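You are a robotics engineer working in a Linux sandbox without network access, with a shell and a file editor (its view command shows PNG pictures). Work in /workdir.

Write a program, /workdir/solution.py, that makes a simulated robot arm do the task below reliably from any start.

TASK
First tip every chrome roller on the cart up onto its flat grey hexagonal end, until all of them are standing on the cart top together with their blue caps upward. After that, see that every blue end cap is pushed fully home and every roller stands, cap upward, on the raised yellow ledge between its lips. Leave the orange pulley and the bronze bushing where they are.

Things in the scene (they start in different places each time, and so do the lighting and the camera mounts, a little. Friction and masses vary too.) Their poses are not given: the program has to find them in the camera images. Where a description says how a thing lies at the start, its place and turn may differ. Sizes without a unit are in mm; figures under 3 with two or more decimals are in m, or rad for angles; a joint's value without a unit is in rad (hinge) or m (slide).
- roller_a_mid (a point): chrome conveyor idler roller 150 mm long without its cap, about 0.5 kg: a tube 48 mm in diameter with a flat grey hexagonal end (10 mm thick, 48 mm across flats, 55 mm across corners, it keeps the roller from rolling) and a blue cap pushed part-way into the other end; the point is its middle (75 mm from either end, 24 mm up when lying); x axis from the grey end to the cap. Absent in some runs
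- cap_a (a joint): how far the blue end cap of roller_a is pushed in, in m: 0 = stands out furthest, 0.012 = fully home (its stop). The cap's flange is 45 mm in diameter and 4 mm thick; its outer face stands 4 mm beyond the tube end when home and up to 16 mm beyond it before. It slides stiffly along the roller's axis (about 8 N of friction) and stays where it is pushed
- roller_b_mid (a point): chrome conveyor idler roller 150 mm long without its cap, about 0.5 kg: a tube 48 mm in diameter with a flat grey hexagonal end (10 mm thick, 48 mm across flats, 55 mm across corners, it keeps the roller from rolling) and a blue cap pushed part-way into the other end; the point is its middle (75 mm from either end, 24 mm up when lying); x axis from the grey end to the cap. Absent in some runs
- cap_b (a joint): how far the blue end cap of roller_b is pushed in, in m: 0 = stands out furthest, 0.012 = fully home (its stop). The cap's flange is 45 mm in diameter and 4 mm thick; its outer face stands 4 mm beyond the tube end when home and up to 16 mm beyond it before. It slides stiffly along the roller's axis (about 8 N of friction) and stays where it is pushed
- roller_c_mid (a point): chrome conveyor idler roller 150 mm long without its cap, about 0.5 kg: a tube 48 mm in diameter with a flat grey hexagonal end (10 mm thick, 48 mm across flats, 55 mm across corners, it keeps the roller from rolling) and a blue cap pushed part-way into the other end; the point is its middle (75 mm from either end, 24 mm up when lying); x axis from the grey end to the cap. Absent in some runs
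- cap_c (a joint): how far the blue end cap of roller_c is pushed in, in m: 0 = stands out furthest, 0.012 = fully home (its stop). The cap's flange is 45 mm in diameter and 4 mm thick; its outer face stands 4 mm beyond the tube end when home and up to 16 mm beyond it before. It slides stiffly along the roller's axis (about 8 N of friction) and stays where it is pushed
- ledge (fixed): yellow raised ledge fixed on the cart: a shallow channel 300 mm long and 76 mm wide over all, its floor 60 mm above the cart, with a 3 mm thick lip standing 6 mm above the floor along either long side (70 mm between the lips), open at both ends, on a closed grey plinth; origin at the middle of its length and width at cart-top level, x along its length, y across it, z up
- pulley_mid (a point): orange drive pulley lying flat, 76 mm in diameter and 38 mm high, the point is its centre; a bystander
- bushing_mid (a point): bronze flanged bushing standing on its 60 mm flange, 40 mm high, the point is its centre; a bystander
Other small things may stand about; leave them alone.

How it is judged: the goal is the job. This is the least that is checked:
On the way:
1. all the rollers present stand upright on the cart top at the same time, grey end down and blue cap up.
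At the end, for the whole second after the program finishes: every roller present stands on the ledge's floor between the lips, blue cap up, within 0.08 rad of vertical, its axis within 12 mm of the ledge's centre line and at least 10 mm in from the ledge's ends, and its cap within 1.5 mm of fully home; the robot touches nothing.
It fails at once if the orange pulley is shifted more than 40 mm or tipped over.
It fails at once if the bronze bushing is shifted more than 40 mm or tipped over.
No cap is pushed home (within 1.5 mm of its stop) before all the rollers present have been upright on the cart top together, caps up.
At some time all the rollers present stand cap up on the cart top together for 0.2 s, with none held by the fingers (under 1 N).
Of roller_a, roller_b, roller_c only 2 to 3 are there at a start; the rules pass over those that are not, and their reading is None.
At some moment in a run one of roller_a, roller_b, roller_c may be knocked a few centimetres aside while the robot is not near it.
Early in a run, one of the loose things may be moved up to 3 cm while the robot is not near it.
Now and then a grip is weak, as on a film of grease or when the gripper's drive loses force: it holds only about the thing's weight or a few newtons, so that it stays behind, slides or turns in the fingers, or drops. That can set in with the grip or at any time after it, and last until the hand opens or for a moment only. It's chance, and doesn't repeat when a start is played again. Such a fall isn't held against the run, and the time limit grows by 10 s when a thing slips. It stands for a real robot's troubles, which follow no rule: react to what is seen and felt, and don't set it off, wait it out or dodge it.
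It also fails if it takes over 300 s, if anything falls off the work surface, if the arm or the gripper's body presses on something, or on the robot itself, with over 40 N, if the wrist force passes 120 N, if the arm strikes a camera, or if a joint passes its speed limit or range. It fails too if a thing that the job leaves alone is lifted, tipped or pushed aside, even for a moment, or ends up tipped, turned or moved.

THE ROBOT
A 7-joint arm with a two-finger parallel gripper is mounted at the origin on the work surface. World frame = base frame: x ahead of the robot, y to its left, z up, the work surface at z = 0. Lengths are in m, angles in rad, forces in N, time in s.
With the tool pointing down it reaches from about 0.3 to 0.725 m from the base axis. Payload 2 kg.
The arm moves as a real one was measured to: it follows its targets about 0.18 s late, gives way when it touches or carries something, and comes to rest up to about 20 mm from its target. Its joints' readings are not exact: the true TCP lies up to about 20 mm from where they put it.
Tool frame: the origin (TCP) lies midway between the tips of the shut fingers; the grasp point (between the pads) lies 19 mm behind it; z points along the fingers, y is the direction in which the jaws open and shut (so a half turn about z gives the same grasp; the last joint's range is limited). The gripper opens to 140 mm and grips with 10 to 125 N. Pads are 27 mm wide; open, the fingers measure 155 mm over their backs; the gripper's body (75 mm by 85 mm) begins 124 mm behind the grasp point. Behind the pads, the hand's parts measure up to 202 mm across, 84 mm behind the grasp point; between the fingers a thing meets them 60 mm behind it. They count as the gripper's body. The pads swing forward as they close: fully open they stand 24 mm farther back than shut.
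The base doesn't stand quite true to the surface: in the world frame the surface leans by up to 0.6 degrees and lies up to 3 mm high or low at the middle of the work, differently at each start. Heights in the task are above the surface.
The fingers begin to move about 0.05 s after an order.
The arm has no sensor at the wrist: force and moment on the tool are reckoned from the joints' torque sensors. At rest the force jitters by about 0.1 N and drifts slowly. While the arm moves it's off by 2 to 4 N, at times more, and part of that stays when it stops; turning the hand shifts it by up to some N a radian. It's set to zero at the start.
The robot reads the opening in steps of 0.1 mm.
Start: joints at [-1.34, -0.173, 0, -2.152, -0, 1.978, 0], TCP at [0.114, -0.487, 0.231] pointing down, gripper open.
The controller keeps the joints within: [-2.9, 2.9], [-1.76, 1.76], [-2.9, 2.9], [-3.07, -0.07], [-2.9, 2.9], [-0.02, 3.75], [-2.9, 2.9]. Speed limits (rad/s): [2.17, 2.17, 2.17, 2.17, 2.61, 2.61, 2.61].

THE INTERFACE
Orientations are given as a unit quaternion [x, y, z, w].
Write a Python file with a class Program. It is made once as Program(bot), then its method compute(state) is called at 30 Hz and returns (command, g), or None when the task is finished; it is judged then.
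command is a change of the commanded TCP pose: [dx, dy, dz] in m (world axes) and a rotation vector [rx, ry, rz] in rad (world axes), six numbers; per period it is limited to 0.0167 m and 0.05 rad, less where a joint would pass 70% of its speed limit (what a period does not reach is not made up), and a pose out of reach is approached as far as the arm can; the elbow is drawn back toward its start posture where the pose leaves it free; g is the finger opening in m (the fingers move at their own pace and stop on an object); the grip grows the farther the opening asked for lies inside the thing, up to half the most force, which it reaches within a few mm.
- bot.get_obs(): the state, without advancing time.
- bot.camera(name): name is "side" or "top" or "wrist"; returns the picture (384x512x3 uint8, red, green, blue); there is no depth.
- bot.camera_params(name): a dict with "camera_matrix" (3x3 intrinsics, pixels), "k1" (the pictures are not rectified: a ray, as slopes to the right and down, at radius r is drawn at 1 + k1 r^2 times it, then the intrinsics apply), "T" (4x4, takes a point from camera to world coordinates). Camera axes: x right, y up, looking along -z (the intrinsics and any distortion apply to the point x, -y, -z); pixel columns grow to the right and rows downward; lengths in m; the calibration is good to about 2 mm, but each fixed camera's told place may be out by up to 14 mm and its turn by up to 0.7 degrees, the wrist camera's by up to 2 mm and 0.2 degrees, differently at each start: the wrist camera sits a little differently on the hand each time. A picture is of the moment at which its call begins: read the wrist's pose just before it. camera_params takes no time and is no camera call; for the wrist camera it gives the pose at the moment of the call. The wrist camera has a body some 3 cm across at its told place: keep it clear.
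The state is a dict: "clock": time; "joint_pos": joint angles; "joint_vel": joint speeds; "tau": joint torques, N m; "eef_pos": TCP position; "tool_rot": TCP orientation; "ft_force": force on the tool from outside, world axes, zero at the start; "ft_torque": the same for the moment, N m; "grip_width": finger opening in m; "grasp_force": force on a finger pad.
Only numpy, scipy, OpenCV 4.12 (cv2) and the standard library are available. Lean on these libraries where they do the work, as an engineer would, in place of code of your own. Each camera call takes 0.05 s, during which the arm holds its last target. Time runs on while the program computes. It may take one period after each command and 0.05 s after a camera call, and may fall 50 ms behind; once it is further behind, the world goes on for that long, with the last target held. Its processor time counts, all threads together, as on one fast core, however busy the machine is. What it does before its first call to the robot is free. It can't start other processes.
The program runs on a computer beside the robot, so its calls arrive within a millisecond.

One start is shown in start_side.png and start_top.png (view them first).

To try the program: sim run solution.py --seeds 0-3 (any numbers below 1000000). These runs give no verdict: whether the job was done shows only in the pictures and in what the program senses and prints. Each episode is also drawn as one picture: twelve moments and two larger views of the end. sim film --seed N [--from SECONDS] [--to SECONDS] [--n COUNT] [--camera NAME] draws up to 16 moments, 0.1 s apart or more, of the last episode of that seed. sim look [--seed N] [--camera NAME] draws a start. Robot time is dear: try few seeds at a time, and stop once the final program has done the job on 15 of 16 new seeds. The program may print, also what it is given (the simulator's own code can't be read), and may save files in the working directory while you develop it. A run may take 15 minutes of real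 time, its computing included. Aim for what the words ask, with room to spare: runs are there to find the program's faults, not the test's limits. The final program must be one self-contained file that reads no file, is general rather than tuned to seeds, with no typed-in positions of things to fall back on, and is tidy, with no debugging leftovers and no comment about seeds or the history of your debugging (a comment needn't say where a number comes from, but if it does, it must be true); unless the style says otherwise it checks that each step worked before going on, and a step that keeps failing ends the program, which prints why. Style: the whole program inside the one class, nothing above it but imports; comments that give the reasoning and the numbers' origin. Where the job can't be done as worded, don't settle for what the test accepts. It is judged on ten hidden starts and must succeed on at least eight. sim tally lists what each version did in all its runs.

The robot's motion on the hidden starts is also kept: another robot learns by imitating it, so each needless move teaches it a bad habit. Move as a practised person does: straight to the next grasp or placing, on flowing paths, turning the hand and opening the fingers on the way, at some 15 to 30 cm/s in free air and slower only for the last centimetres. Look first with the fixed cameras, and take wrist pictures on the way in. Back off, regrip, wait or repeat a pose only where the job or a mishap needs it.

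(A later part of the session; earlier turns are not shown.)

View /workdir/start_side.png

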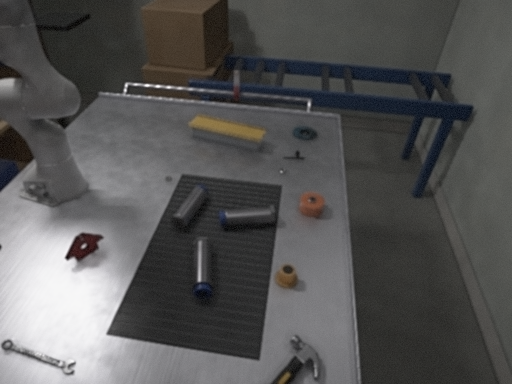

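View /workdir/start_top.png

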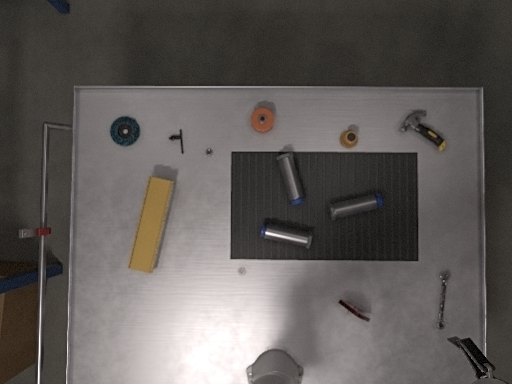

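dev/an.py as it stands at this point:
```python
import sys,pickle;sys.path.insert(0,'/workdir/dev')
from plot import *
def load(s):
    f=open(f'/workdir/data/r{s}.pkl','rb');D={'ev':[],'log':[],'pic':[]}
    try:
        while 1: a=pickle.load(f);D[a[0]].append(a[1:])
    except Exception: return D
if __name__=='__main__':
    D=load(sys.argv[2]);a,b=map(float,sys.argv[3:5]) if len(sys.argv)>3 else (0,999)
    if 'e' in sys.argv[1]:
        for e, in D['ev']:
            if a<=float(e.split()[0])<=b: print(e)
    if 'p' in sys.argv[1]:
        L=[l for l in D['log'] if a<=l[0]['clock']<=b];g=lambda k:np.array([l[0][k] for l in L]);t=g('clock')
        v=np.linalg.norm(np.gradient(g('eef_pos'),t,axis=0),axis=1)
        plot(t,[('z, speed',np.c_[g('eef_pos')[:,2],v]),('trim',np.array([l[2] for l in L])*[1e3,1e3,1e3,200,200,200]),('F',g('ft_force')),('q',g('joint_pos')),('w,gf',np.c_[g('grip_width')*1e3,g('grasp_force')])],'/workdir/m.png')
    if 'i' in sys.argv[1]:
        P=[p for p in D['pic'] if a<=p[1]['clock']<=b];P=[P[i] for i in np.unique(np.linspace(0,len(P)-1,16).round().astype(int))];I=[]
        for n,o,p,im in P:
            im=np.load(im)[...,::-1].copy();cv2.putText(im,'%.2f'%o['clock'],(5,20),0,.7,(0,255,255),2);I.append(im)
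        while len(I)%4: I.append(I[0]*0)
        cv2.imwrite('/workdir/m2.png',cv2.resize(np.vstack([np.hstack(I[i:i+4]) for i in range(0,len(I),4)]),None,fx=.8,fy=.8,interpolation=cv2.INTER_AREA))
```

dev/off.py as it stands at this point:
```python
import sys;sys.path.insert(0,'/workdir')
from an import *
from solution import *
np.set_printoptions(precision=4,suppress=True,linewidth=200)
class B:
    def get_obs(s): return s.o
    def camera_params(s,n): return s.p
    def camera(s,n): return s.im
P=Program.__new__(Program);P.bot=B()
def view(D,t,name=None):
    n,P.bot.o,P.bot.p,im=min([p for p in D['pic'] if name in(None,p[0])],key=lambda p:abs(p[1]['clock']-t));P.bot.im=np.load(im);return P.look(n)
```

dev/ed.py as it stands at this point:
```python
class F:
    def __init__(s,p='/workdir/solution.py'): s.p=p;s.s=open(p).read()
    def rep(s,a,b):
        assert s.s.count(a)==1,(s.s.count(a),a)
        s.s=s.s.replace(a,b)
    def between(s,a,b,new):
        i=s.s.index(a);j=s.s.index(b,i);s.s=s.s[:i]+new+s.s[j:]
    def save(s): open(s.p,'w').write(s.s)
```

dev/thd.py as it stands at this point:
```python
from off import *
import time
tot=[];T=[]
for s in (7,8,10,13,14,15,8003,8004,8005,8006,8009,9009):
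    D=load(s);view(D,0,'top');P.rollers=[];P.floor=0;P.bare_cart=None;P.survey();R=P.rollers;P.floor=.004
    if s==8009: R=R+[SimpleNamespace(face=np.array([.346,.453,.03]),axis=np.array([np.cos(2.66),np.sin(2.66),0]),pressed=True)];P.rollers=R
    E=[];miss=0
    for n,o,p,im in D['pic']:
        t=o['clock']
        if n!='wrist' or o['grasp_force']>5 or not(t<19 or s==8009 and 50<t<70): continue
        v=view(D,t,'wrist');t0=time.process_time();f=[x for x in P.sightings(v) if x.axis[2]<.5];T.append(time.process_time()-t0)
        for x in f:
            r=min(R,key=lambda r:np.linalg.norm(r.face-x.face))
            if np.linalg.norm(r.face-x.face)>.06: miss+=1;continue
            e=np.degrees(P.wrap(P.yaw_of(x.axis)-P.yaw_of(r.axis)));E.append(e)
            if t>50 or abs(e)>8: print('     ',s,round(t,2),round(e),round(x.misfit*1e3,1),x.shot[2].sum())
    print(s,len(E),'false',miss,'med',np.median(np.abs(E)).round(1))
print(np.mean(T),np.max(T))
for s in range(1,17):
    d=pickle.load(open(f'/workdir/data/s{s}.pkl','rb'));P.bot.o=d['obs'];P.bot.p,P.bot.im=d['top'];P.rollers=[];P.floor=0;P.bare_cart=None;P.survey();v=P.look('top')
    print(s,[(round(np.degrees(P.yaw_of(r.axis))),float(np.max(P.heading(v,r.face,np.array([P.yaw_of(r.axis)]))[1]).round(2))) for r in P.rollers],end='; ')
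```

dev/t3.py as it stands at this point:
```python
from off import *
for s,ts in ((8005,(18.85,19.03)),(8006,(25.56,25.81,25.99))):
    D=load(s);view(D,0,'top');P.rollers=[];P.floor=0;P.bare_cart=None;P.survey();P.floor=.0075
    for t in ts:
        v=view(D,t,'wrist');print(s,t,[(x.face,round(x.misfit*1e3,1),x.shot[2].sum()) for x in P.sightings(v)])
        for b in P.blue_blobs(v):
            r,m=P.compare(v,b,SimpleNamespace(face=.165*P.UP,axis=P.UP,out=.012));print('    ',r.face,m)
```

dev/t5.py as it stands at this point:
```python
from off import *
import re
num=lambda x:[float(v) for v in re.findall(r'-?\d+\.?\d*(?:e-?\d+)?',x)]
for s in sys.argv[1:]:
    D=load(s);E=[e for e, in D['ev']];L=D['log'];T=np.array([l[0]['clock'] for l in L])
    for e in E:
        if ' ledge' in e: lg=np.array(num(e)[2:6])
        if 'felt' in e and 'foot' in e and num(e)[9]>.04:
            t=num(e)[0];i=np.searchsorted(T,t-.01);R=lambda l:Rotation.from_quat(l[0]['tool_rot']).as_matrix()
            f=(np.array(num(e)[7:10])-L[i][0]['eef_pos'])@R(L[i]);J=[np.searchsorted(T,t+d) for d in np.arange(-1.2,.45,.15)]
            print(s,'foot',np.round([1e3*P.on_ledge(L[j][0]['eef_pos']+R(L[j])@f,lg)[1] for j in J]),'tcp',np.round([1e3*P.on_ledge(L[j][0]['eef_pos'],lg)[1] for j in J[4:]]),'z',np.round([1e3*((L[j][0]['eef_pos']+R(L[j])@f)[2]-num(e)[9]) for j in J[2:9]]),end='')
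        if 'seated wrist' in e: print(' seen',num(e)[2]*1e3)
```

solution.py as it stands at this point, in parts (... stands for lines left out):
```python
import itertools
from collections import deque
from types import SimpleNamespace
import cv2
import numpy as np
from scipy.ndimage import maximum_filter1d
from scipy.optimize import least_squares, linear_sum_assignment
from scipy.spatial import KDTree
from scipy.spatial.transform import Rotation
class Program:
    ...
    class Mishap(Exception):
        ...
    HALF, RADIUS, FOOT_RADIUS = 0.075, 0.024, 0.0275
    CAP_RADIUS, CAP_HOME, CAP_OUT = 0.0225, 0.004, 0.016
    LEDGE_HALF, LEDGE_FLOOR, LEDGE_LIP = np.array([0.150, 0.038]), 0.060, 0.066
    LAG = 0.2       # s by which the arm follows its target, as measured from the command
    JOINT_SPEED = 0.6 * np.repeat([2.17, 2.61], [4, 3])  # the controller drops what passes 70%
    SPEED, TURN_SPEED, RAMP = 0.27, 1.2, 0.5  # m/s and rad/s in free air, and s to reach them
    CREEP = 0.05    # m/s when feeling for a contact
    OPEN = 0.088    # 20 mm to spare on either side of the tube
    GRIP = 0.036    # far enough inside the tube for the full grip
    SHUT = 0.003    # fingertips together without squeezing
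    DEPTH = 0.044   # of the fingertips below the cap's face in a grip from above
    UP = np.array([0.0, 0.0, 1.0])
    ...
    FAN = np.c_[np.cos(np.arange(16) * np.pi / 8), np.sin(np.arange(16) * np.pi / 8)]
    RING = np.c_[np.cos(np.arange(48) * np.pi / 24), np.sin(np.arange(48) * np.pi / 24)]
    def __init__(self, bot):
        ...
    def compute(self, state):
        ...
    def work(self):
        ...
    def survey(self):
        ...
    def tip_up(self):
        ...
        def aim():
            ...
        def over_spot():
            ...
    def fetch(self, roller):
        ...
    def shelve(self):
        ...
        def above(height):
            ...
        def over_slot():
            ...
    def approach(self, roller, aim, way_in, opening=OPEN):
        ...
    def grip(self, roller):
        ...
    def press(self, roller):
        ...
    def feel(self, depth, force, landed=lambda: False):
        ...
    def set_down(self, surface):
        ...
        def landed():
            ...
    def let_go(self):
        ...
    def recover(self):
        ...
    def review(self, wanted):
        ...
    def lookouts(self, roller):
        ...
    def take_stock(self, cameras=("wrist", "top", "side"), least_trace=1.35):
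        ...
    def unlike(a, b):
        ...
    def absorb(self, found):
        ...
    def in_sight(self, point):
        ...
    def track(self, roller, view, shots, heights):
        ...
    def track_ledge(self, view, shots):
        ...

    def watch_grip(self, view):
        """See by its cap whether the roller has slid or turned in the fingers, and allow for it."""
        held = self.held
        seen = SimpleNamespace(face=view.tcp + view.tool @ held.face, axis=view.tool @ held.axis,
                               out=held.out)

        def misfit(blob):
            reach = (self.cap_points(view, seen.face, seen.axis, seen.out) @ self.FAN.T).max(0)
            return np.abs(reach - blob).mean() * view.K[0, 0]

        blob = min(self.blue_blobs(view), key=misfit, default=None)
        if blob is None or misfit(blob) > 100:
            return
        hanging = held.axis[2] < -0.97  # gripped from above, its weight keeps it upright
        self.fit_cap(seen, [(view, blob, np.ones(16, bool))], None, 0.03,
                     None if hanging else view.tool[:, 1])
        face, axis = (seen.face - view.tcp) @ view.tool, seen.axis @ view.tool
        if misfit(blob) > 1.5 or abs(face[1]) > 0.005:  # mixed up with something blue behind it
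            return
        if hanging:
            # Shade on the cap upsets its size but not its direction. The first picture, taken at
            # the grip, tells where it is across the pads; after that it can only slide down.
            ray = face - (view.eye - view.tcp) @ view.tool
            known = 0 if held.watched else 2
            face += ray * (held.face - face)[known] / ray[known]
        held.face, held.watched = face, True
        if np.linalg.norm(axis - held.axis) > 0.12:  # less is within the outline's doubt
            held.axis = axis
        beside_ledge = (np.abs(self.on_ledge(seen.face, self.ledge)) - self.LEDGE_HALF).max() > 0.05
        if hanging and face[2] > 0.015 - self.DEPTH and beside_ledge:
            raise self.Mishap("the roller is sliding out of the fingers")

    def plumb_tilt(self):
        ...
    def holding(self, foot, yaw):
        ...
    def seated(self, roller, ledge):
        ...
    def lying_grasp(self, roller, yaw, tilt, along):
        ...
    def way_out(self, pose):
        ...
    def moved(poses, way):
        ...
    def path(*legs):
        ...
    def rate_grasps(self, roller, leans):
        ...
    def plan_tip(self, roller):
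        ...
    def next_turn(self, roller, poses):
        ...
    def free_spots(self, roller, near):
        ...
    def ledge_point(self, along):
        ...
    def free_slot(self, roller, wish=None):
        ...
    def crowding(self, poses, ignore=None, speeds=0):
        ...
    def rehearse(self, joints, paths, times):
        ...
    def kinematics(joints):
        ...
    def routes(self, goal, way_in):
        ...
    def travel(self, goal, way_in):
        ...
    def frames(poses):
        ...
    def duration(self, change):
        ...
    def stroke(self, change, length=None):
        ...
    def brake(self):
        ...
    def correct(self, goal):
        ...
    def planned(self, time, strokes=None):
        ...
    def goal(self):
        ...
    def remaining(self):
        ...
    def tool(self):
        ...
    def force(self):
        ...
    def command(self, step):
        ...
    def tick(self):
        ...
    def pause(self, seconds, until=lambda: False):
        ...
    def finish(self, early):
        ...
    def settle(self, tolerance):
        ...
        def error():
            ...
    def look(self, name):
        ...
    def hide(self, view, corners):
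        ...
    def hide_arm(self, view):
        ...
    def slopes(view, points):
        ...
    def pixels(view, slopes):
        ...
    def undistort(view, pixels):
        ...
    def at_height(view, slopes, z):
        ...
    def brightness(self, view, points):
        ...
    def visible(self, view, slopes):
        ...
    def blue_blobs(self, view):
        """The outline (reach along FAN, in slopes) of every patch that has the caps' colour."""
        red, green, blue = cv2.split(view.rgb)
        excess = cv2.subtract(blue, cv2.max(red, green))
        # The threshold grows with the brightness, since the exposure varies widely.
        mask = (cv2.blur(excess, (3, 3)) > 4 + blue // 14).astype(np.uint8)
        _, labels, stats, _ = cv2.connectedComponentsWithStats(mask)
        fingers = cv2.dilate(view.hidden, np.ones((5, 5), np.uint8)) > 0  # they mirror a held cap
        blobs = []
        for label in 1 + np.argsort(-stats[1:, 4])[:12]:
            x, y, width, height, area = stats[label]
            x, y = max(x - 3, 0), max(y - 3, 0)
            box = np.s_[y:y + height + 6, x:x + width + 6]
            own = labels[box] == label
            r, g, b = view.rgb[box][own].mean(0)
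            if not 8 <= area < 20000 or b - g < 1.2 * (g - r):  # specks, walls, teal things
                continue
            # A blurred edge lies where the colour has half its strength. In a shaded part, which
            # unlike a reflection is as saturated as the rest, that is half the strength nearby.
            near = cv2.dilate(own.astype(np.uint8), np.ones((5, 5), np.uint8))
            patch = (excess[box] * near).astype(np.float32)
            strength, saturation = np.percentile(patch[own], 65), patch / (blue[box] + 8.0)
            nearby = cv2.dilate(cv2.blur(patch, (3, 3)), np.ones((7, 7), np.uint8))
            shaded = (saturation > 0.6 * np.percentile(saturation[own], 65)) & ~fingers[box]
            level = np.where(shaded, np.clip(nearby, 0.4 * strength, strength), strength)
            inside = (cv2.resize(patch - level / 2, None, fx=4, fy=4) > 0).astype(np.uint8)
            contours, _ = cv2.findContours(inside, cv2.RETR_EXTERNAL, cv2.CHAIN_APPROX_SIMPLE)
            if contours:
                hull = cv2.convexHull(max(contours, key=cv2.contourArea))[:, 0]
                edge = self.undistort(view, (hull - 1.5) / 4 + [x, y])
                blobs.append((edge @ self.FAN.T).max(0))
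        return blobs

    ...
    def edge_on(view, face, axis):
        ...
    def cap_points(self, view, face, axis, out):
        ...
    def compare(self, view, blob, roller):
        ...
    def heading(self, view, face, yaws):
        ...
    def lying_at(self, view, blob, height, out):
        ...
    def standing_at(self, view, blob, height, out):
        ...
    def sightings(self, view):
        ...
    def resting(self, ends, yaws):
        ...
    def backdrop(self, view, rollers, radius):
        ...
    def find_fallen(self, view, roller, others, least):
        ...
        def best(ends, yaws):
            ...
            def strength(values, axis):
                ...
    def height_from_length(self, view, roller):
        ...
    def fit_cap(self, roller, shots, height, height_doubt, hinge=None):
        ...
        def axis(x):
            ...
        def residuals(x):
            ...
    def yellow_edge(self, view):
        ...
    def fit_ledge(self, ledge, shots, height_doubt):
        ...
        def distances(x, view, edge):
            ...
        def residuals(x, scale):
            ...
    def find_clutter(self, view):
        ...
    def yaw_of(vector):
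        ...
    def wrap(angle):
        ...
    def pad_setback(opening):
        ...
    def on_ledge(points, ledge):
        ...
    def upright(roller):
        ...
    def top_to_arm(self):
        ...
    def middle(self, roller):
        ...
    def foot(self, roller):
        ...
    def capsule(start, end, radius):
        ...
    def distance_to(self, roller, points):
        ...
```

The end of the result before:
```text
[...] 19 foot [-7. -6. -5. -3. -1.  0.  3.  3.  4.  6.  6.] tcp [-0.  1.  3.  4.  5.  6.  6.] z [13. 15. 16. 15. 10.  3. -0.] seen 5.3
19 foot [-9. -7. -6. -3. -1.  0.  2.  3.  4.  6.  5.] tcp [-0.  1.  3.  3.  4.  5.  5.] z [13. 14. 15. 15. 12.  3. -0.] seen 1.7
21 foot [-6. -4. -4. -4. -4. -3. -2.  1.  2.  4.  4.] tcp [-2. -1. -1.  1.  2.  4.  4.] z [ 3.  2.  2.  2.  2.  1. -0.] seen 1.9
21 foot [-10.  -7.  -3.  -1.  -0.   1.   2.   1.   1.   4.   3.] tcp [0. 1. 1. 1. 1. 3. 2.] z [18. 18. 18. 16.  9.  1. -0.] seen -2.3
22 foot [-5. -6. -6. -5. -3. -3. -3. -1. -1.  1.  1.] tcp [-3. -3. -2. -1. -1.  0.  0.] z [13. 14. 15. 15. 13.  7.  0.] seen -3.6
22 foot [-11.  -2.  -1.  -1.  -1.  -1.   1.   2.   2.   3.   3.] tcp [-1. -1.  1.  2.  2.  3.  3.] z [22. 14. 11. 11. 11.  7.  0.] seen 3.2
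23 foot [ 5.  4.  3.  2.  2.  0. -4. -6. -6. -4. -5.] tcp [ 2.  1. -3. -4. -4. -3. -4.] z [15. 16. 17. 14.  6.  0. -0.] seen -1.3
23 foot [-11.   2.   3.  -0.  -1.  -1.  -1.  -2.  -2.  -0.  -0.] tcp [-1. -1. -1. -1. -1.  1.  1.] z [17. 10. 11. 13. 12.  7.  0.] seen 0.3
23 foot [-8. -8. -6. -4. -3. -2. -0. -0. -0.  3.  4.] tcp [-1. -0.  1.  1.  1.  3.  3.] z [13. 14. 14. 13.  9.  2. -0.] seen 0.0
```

```bash
cd /workdir/dev && python3 an.py ei 21 21 27 | cut -c1-170;python3 an.py e 22 18 26 | cut -c1-170; python3 an.py ep 23 7 28 | grep -v -e held -e track| cut -c1-170
```

View /workdir/m2.png

View /workdir/m.png

```text
21.15 gripped 0.045815999999999996 63 F [ 1.1545  1.5671 -1.4724]
21.15   held [ 0.0013 -0.     -0.0447] [-0.0108  0.     -0.9999] 
21.70   held [ 0.0013 -0.     -0.0447] [-0.0108  0.     -0.9999] 
21.70 travel [ 0.4382  0.4576  0.1878 -0.2064  0.0108] T 2.4 zmax 0.217 crowd 0.2 strain 0.5 cpu 0.020
22.05   held [ 0.0013 -0.     -0.0447] [-0.0108  0.     -0.9999] 
22.72 stock unseen 0 [0.5427 0.1406 0.2566 0.9999] [ 0.5136 -0.3219  0.1734  1.    ]
22.98   held [ 0.0013 -0.     -0.0447] [-0.0108  0.     -0.9999] 
22.98   ledge 1 [ 0.4598  0.4286  0.0094 -0.2099]
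23.37   held [ 0.0013 -0.     -0.0447] [-0.0108  0.     -0.9999] 
23.37   ledge 2 [ 0.4645  0.4325  0.0069 -0.2153]
23.68   held [ 0.0013 -0.     -0.0447] [-0.0108  0.     -0.9999] 
23.68   ledge 3 [ 0.4637  0.4339  0.0069 -0.2182]
24.03   held [ 0.0013 -0.     -0.0447] [-0.0108  0.     -0.9999] 
24.03   ledge 4 [ 0.4629  0.4355  0.005  -0.2217]
25.55 feel err [ 0.0022 -0.0023 -0.0003] q [ 0.63  0.25  0.16 -1.73 -0.05  1.96  1.03]
26.05 felt [0.4494 0.4405 0.1897] F [-1.8098 -0.4808  3.2616] foot [0.4519 0.4396 0.0804] [-0.0117  0.0016] [-0.0066  0.0045  1.    ]
26.48   track True [0.4457 0.4414 0.2159] 0.0 0.004 floor 0.0089 [] 16
26.48 seated wrist [-0.0181  0.0019] 0.2294
26.70 stock unseen 0 [0.4457 0.4414 0.2344 1.    ] [ 0.5136 -0.3219  0.1734  1.    ]
26.70 travel [ 0.5136 -0.3219  0.1884 -0.5359  0.    ] T 3.6 zmax 0.272 crowd 0.0 strain 0.7 cpu 0.014
18.92 felt [ 0.6049 -0.0124  0.1595] F [-2.5316 -0.9569 20.0523]
20.68 grip err [-0.0037  0.0021 -0.0012] F [ 2.5074 -0.1438  0.1692]
20.98 gripped 0.045815999999999996 64 F [ 1.7829  0.3154 -1.6543]
20.98   held [ 0.0002 -0.0006 -0.0441] [-0.0028 -0.     -1.    ] 
21.57   held [ 0.0002 -0.0008 -0.0135] [-0.0028 -0.     -1.    ] 
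21.57 RECOVER
21.65 RECOVER
22.98 stock unseen 0 [ 0.606  -0.0084  0.1594  1.    ] [ 0.4865 -0.046   0.1714  1.    ]
22.98 travel [ 0.606  -0.0084  0.1154  0.2823  0.    ] T 1.0 zmax 0.242 crowd 0.0 strain 0.1 cpu 0.016
23.02   track True [ 0.6062 -0.0083  0.1592] 0.0 0.004 floor 0.0054 [] 16
23.30   track True [ 0.606  -0.0084  0.1595] 0.0 0.004 floor 0.0054 [] 16
23.52   track True [ 0.6059 -0.0082  0.159 ] 0.0 0.004 floor 0.0054 [] 16
23.70   track True [ 0.6059 -0.0073  0.1584] 0.0 0.004 floor 0.0054 [] 16
24.15 grip err [-0.0037 -0.0005  0.0036] F [ 0.0231 -0.9097  0.8237]
24.45 gripped 0.045815999999999996 63 F [-0.0744 -0.6378 -2.586 ]
24.45   held [ 0.0028 -0.0008 -0.044 ] [-0.0126 -0.     -0.9999] 
25.03   held [ 0.0028 -0.0009 -0.044 ] [-0.0126 -0.     -0.9999] 
25.03 travel [0.4838 0.3446 0.1883 0.0729 0.0126] T 2.0 zmax 0.217 crowd 0.2 strain 0.4 cpu 0.018
25.03   held [ 0.0028 -0.0009 -0.044 ] [-0.0126 -0.     -0.9999] 
25.77 stock unseen 0 [0.601  0.0405 0.2557 0.9998] [ 0.4839 -0.0449  0.1594  1.    ]
26.00   held [ 0.0028 -0.0007 -0.0431] [-0.0126 -0.     -0.9999] 
26.00   ledge 1 [ 0.5223  0.343  -0.0054  0.0759]
7.54 felt [ 0.5207 -0.1179  0.0762] F [-6.1834  1.2371 -0.6133] foot [ 0.518  -0.1211  0.0074] [-0.0182 -0.4577] [ 0.0074 -0.014   0.9999]
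8.19 stock unseen 0 [ 0.518  -0.1211  0.1704  1.    ] [0.4921 0.1287 0.024  0.    ] [ 0.6488 -0.3573  0.024   0.    ]
8.19 plan 7.861084817700451 [1.3265 0.7679 0.    ] [0.5001 0.0404 0.9774]
8.22 plan 15.168156626362697 [-0.733   0.2094  0.025 ] [ 0.5212 -0.3264 -2.1293]
8.26 travel [0.4683 0.0332 0.0164 1.3265 0.7679] T 2.8 zmax 0.193 crowd 0.0 strain 1.2 cpu 0.050
11.36 grip err [0.0019 0.0023 0.0047] F [-6.5363  0.2291  0.3873]
11.66 gripped 0.04416 63 F [-6.8469  0.833   0.2181]
11.96 travel [ 0.5034  0.0452  0.1019  0.9774 -0.7987] T 1.9 zmax 0.112 crowd 0.0 strain 1.4 cpu 0.019
13.94 feel err [-0.0087 -0.0141 -0.0002] q [ 0.17 -0.15 -0.41 -2.63  1.07  2.45 -2.11]
14.74 felt [0.4966 0.0465 0.0764] F [-6.8851  2.5752 -2.2093] foot [0.4933 0.0417 0.0083] [-0.0751 -0.3032] [-0.0008  0.      1.    ]
15.39 stock unseen 0 [ 0.5268 -0.1166  0.1763  1.    ] [0.4933 0.0417 0.169  1.    ] [ 0.6488 -0.3573  0.024   0.    ]
15.39 plan 14.664604501661445 [-0.733   0.2094  0.025 ] [ 0.5212 -0.3264 -2.1293]
15.43 travel [ 0.5975 -0.3111  0.0098 -0.733   0.2094] T 3.3 zmax 0.187 crowd 0.5 strain 6.4 cpu 0.123
19.57 grip err [ 0.0037 -0.0019 -0.0035] F [-0.9376  2.0478 -0.2704]
19.88 gripped 0.044022 64 F [-0.8235  2.3602 -3.5436]
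20.18 travel [ 0.515  -0.3362  0.1369 -2.1293 -1.3615] T 2.4 zmax 0.141 crowd 0.0 strain 1.9 cpu 0.052
22.71 feel err [-0.0008  0.0008 -0.0014] q [ 0.19  0.79 -0.31 -1.57 -0.87  1.59  2.33]
23.21 felt [ 0.516  -0.3376  0.1212] F [-0.6764  0.5686 -2.1527] foot [ 0.5222 -0.3268  0.0217] [ 0.0273 -0.6583] [-0.0005 -0.0102  0.9999]
23.94 stock unseen 0 [ 0.5268 -0.1166  0.1763  1.    ] [0.4933 0.0417 0.169  1.    ] [ 0.5222 -0.3268  0.1808  1.    ]
23.94 travel [ 0.4933  0.0417  0.184  -0.6217  0.    ] T 2.6 zmax 0.225 crowd 1.3 strain 1.2 cpu 0.135
26.95 feel err [-0.0024 -0.0002  0.0053] q [ 0.47 -0.13 -0.35 -2.2  -0.08  2.07  0.8 ]
```

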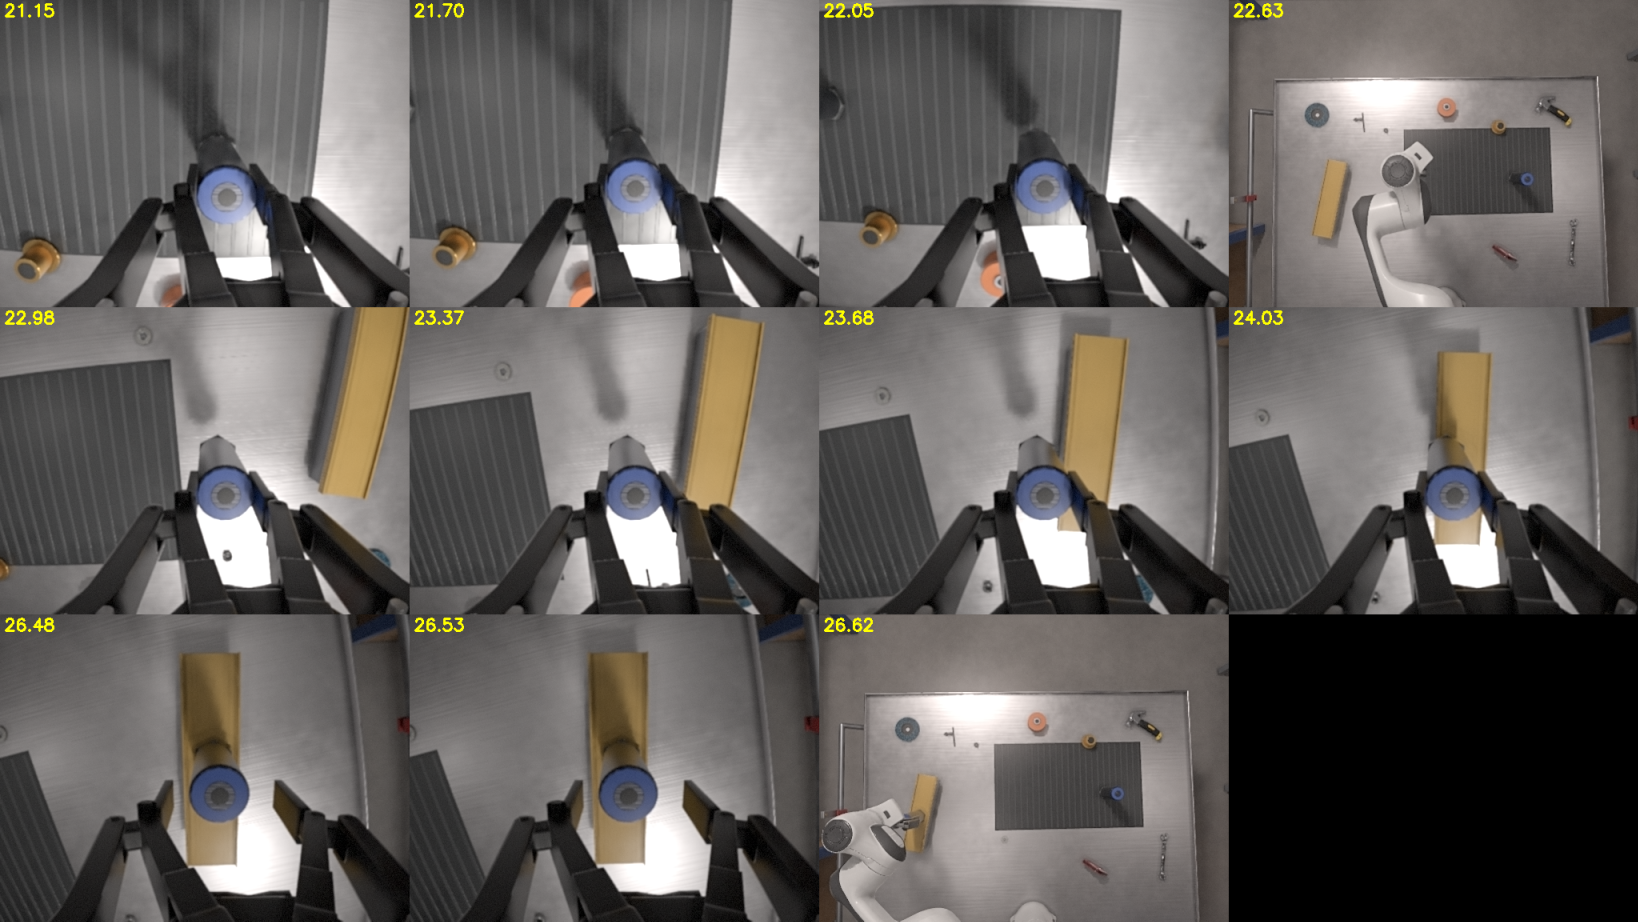

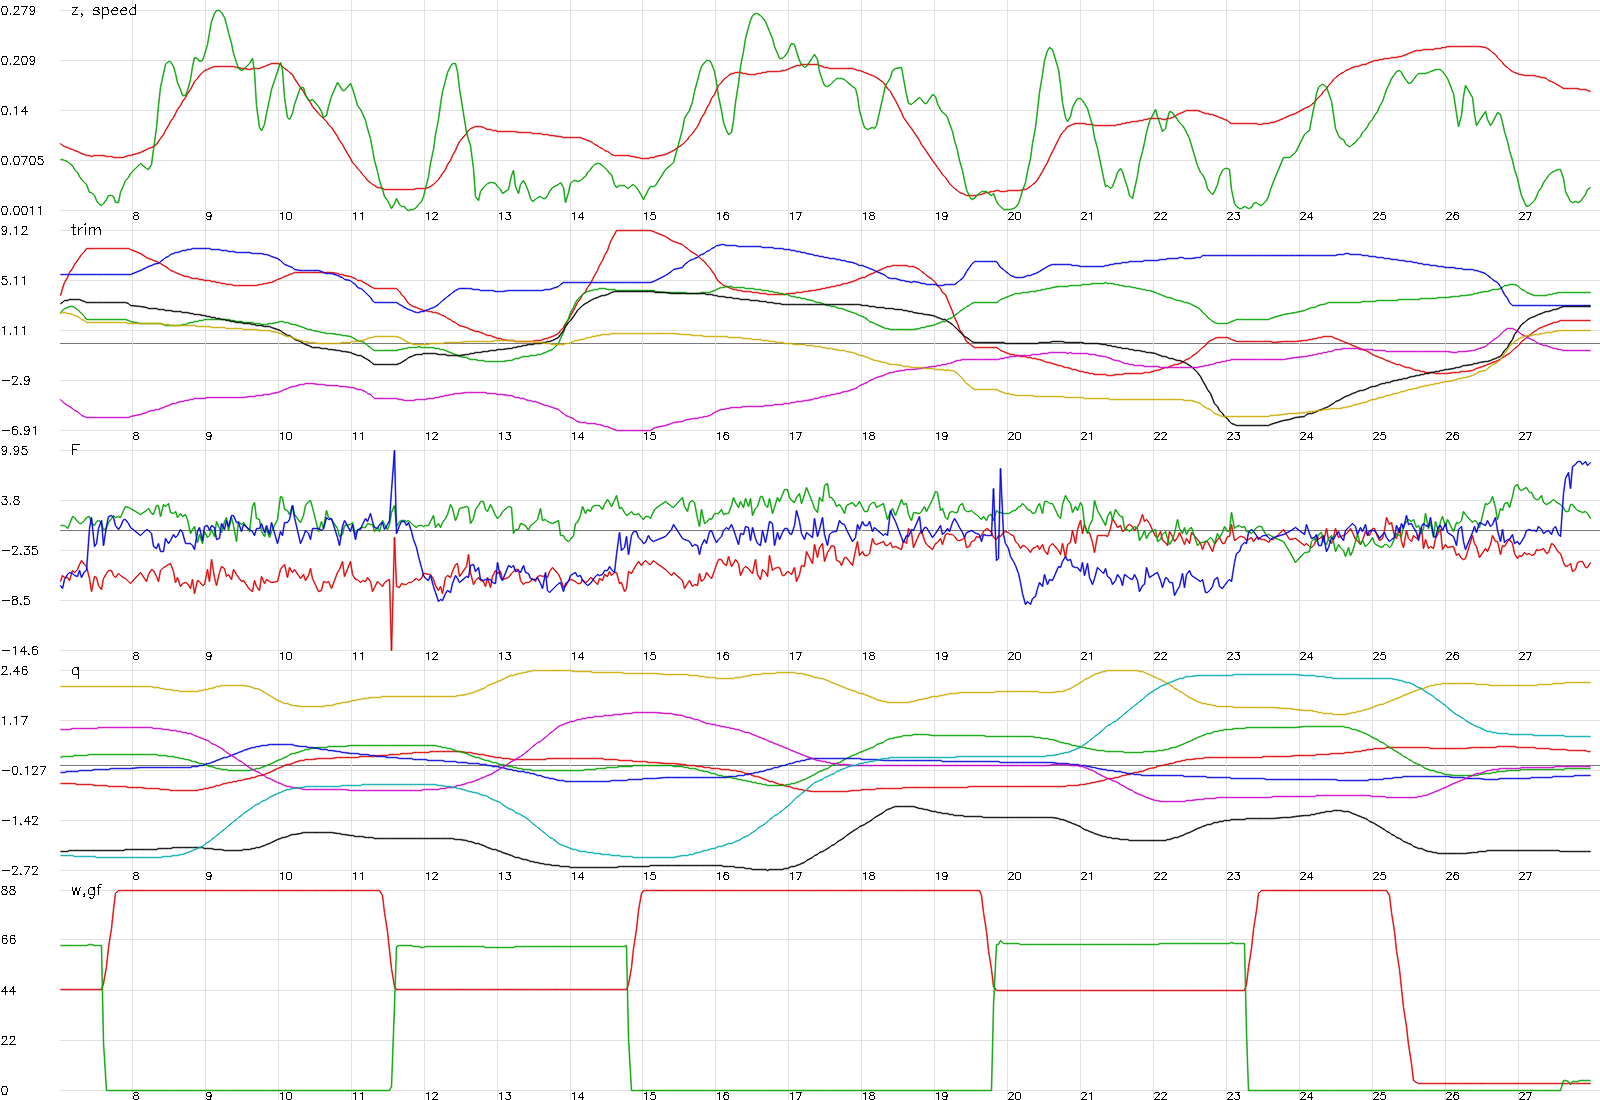

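```bash
cd /workdir/dev && cat > t6.py <<'E'
from off import *
import re
num=lambda x:[float(v) for v in re.findall(r'-?\d+\.?\d*(?:e-?\d+)?',x)]
for s in sys.argv[1:]:
    D=load(s);view(D,0,'top');P.rollers=[];P.floor=0;P.bare_cart=None;P.survey();new=True;out=''
    for e, in D['ev']:
        if 'gripped' in e: new=True;out+='\n  '
        if ' held' in e:
            n=num(e)
            if new: P.held=SimpleNamespace(face=np.array(n[1:4]),axis=np.array(n[4:7]),out=.004 if n[6]<-.97 else .012,watched=False);new=False;out+='H ' if n[6]<-.97 else 'T '
            f=P.held.face
            try:P.watch_grip(view(D,n[0],'wrist'))
            except P.Mishap: out+='!'
            out+=' --' if P.held.face is f else ' %.0f'%(P.held.face[2]*1e3)
    print(s,out.replace('\n',' |'))
E
python3 t6.py 3 4 5 6 8 9 17 18 19 20 21 22 23; python3 - <<'E'
from ed import F
f=F()
f.rep("""        excess = cv2.subtract(blue, cv2.max(red, green))
        # The threshold""","""        excess = cv2.subtract(blue, cv2.max(red, green)) * (1 - view.hidden)
        # The threshold""")
f.between("        def misfit(blob):","        hanging = held.axis","""        points = self.cap_points(view, seen.face, seen.axis, seen.out)
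        free = self.visible(view, points[(points @ self.FAN.T).argmax(0)])

        def misfit(blob):
            reach = (self.cap_points(view, seen.face, seen.axis, seen.out) @ self.FAN.T).max(0)
            return np.abs(reach - blob)[free].mean() * view.K[0, 0]

        blob = min(self.blue_blobs(view), key=misfit, default=None) if free.sum() >= 8 else None
        if blob is None or misfit(blob) > 100:
            return
""")
f.rep("""        self.fit_cap(seen, [(view, blob, np.ones(16, bool))], None, 0.03,
                     None if hanging else view.tool[:, 1])""","""        self.fit_cap(seen, [(view, blob, free)], None, 0.03, None if hanging else view.tool[:, 1])""")
f.rep("""                               out=held.out)

        points""","""                               out=held.out)
        points""")
f.save()
E
python3 t6.py 3 4 5 6 8 9 17 18 19 20 21 22 23; python3 thd.py | head -24; python3 t3.py
```

```text
3  |   |  T  -72 -70 -70 |   |  H  -44 -44 -44 -44 -44 -44 -44 |  H  -44 -44 -44 -44 -44 -43 -43 |  H  -44 -44 -44 -44 -44 -44 -44 -44 |   |  T  -36 -38 -39 |  H  -43 -42 -43 -43 -43 -43 -43
4  |  T  -- -- -- |  T  -72 -71 -70 |  T  -- -- -- -- |  H  -44 -44 -44 -44 -44 -44 -44 |  H  -44 -44 -44 -44 -45 -44 -44 -44 |  H  -44 -44 -45 -44 -41 -41 -41 -41
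5  |  T  -- -- -- -- |  T  -- -- -- -- |  H  -45 -45 -45 -45 -44 -44 |  H  -45 -45 -45 -45 -45 -45 -45
6  |  T  -- -- -- --
8  |   |  T  -68 -67 -66 -68 |  T  -41 -39 -38 -39 |  H  -44 -44 -44 -44 -44 -44 -44 |  H  -- -- -- -45 -- -- -- -- |  H  -- -- -- -44 -43 -43 -43 --
9  |   |   |  T  -- -- -- -- -- |  H  -44 -44 -43 -43 -44 -44 |  H  -44 -44 -44 -- -43 -43 -43 -42 |  H  -44 -44 -- -44 -43 -42 -41 -41 |  T  -68 -67 -63 |  H  -42 -42 -42 -43 -42 -43
17  |   |  T  -74 -71 -70 |   |   |  H  -43 -43 -43 -42 -42 -42 -42 |  H  -44 -44 -44 -44 -43 -43 -43 |  H  -45 -44 -45 -43 -43 -- --
18  |  T  -71 -71 -69 |  T  -74 -72 -72 |  T  -- -- -- |  H  -45 -45 -45 -44 -44 -44 -44 |  H  -44 -44 -44 -44 -45 -44 -43 -43 |  H  -44 -44 -44 -45 -45 -44 -44 -44
19  |  T  -40 -41 -40 -33 |  T  -45 -47 -47 -49 |  H  -44 -44 -44 -44 -44 -45 -44 |  H  -45 -45 -45 -45 -45 -45 -45 -44
20  |  T  -56 -56 -57 |   |  H  -- -- -- -43 -42 -41 -41 |  H  -44 -45 -45 -44 -44 -44 -44 -44
21  |  T  -79 -78 -77 |  T  -43 -42 -41 -44 |  H  -- -- -- -- -- -- -- |  H  -44 -44 -44 -44 -44 -43 -43 --
22  |   |   |  H  -44! -13 |  H  -44 -44 -44 -43 -43 -- -- |  H  -- -- -- -- -- -- --
23  |   |  T  -- -- -- |  T  -9 -- -- -- |  H  -- -- -- -- -- -- |  H  -- -- -- -- -- -- -- |  H  -- -- -- -- -- -- -- --
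3  |   |  T  -72 -70 -70 |   |  H  -44 -44 -44 -44 -44 -44 -44 |  H  -44 -44 -44 -44 -44 -43 -43 |  H  -44 -44 -45 -45 -44 -44 -44 -44 |   |  T  -36 -38 -39 |  H  -43 -43 -43 -43 -43 -43 -43
4  |  T  -- -- -- |  T  -72 -71 -70 |  T  -- -8 -- -- |  H  -44 -44 -44 -44 -44 -44 -44 |  H  -44 -44 -44 -44 -45 -44 -44 -44 |  H  -44 -44 -44 -43 -41 -41 -41 -41
5  |  T  -- -- -- -- |  T  -- -- -- -- |  H  -45 -45 -45 -45 -44 -44 |  H  -45 -45 -45 -45 -45 -45 -45
6  |  T  -- -- -- --
8  |   |  T  -68 -67 -66 -68 |  T  -41 -39 -38 -39 |  H  -44 -44 -44 -44 -44 -44 -44 |  H  -45 -45 -44 -45 -44 -44 -44 -44 |  H  -44 -44 -44 -44 -43 -43 -43 -43
9  |   |   |  T  -- -- -- -- -- |  H  -44 -44 -44 -44 -44 -44 |  H  -44 -44 -44 -44 -44 -44 -44 -43 |  H  -44 -44 -44 -44 -44 -43 -43 -43 |  T  -68 -67 -63 |  H  -42 -42 -42 -42 -42 -42
17  |   |  T  -74 -71 -70 |   |   |  H  -43 -43 -43 -42 -42 -42 -42 |  H  -44 -44 -44 -43 -43 -43 -43 |  H  -45 -45 -45 -43 -43 -- --
18  |  T  -71 -71 -69 |  T  -74 -72 -72 |  T  -- -- -- |  H  -45 -45 -45 -45 -44 -45 -45 |  H  -44 -44 -44 -44 -45 -44 -44 -44 |  H  -44 -44 -44 -44 -44 -44 -44 -44
19  |  T  -40 -41 -40 -33 |  T  -45 -47 -47 -49 |  H  -44 -44 -44 -44 -44 -45 -43 |  H  -45 -45 -45 -45 -45 -45 -45 -45
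20  |  T  -56 -56 -57 |   |  H  -43 -43 -43 -42 -42 -41 -41 |  H  -44 -45 -45 -44 -44 -44 -44 -44
21  |  T  -79 -78 -77 |  T  -43 -42 -41 -44 |  H  -45! -27! -27! -26! -26! -26 -26 |  H  -44 -44 -44 -44 -44 -43 -43 -43
22  |   |   |  H  -44! -14 |  H  -44 -44 -44 -43 -43 -43 -43 |  H  -44 -44 -44 -43 -43 -44 -44
23  |   |  T  -- -- -- |  T  -13 -7 -- -- |  H  -44 -44 -44 -44 -44 -43 |  H  -45 -42 -42 -43 -43 -43 -43 |  H  -44 -45 -45 -45 -45 -45 -45 -45
      7 17.83 112 2.8 8
7 21 false 0 med 2.0
8 21 false 0 med 1.0
10 18 false 0 med 1.0
13 12 false 0 med 0.0
      14 16.88 -177 1.2 8
14 27 false 0 med 1.0
15 14 false 0 med 1.0
8003 15 false 0 med 1.0
8004 19 false 0 med 2.0
8005 11 false 0 med 1.0
8006 12 false 0 med 0.0
      8009 52.12 -4 0.2 12
      8009 52.44 -4 0.2 16
      8009 52.69 -4 0.2 16
      8009 53.12 -3 0.1 16
      8009 54.21 -4 0.2 16
      8009 68.46 -3 0.4 16
      8009 68.74 -2 0.5 16
      8009 68.96 -2 0.4 16
      8009 69.17 -3 0.3 16
8009 44 false 0 med 1.0
9009 26 false 1 med 1.0
0.009256211376518234 0.024610487999999986
8005 18.85 [(array([ 0.5376, -0.1831,  0.1735]), np.float64(1.1), np.int64(16))]
     [ 0.5391 -0.1868  0.165 ] 0.00018051152145256207
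     [0.    0.    0.165] inf
8005 19.03 [(array([ 0.5378, -0.1824,  0.1735]), np.float64(1.3), np.int64(16)), (array([0.5634, 0.0188, 0.1735]), np.float64(0.5), np.int64(10))]
     [ 0.5392 -0.1867  0.165 ] 0.00015252572766268885
     [0.5651 0.0203 0.165 ] 0.00010705497716165434
8006 25.56 [(array([ 0.5583, -0.1912,  0.1735]), np.float64(0.7), np.int64(16)), (array([0.5384, 0.0964, 0.1735]), np.float64(0.7), np.int64(14))]
     [ 0.5614 -0.1949  0.165 ] 0.0008607707967019007
     [0.541  0.0995 0.165 ] 0.0006071134990661781
8006 25.81 [(array([ 0.5582, -0.1908,  0.1735]), np.float64(0.9), np.int64(16)), (array([0.5387, 0.0979, 0.1735]), np.float64(0.5), np.int64(10))]
     [ 0.5609 -0.1956  0.165 ] 0.0008251502459267323
     [0.5399 0.1    0.165 ] 0.00037428154564733804
8006 25.99 [(array([0.5382, 0.0984, 0.1735]), np.float64(0.2), np.int64(9))]
     [0.5397 0.1005 0.165 ] 0.0004101293206889936
     [0.    0.    0.165] inf
```

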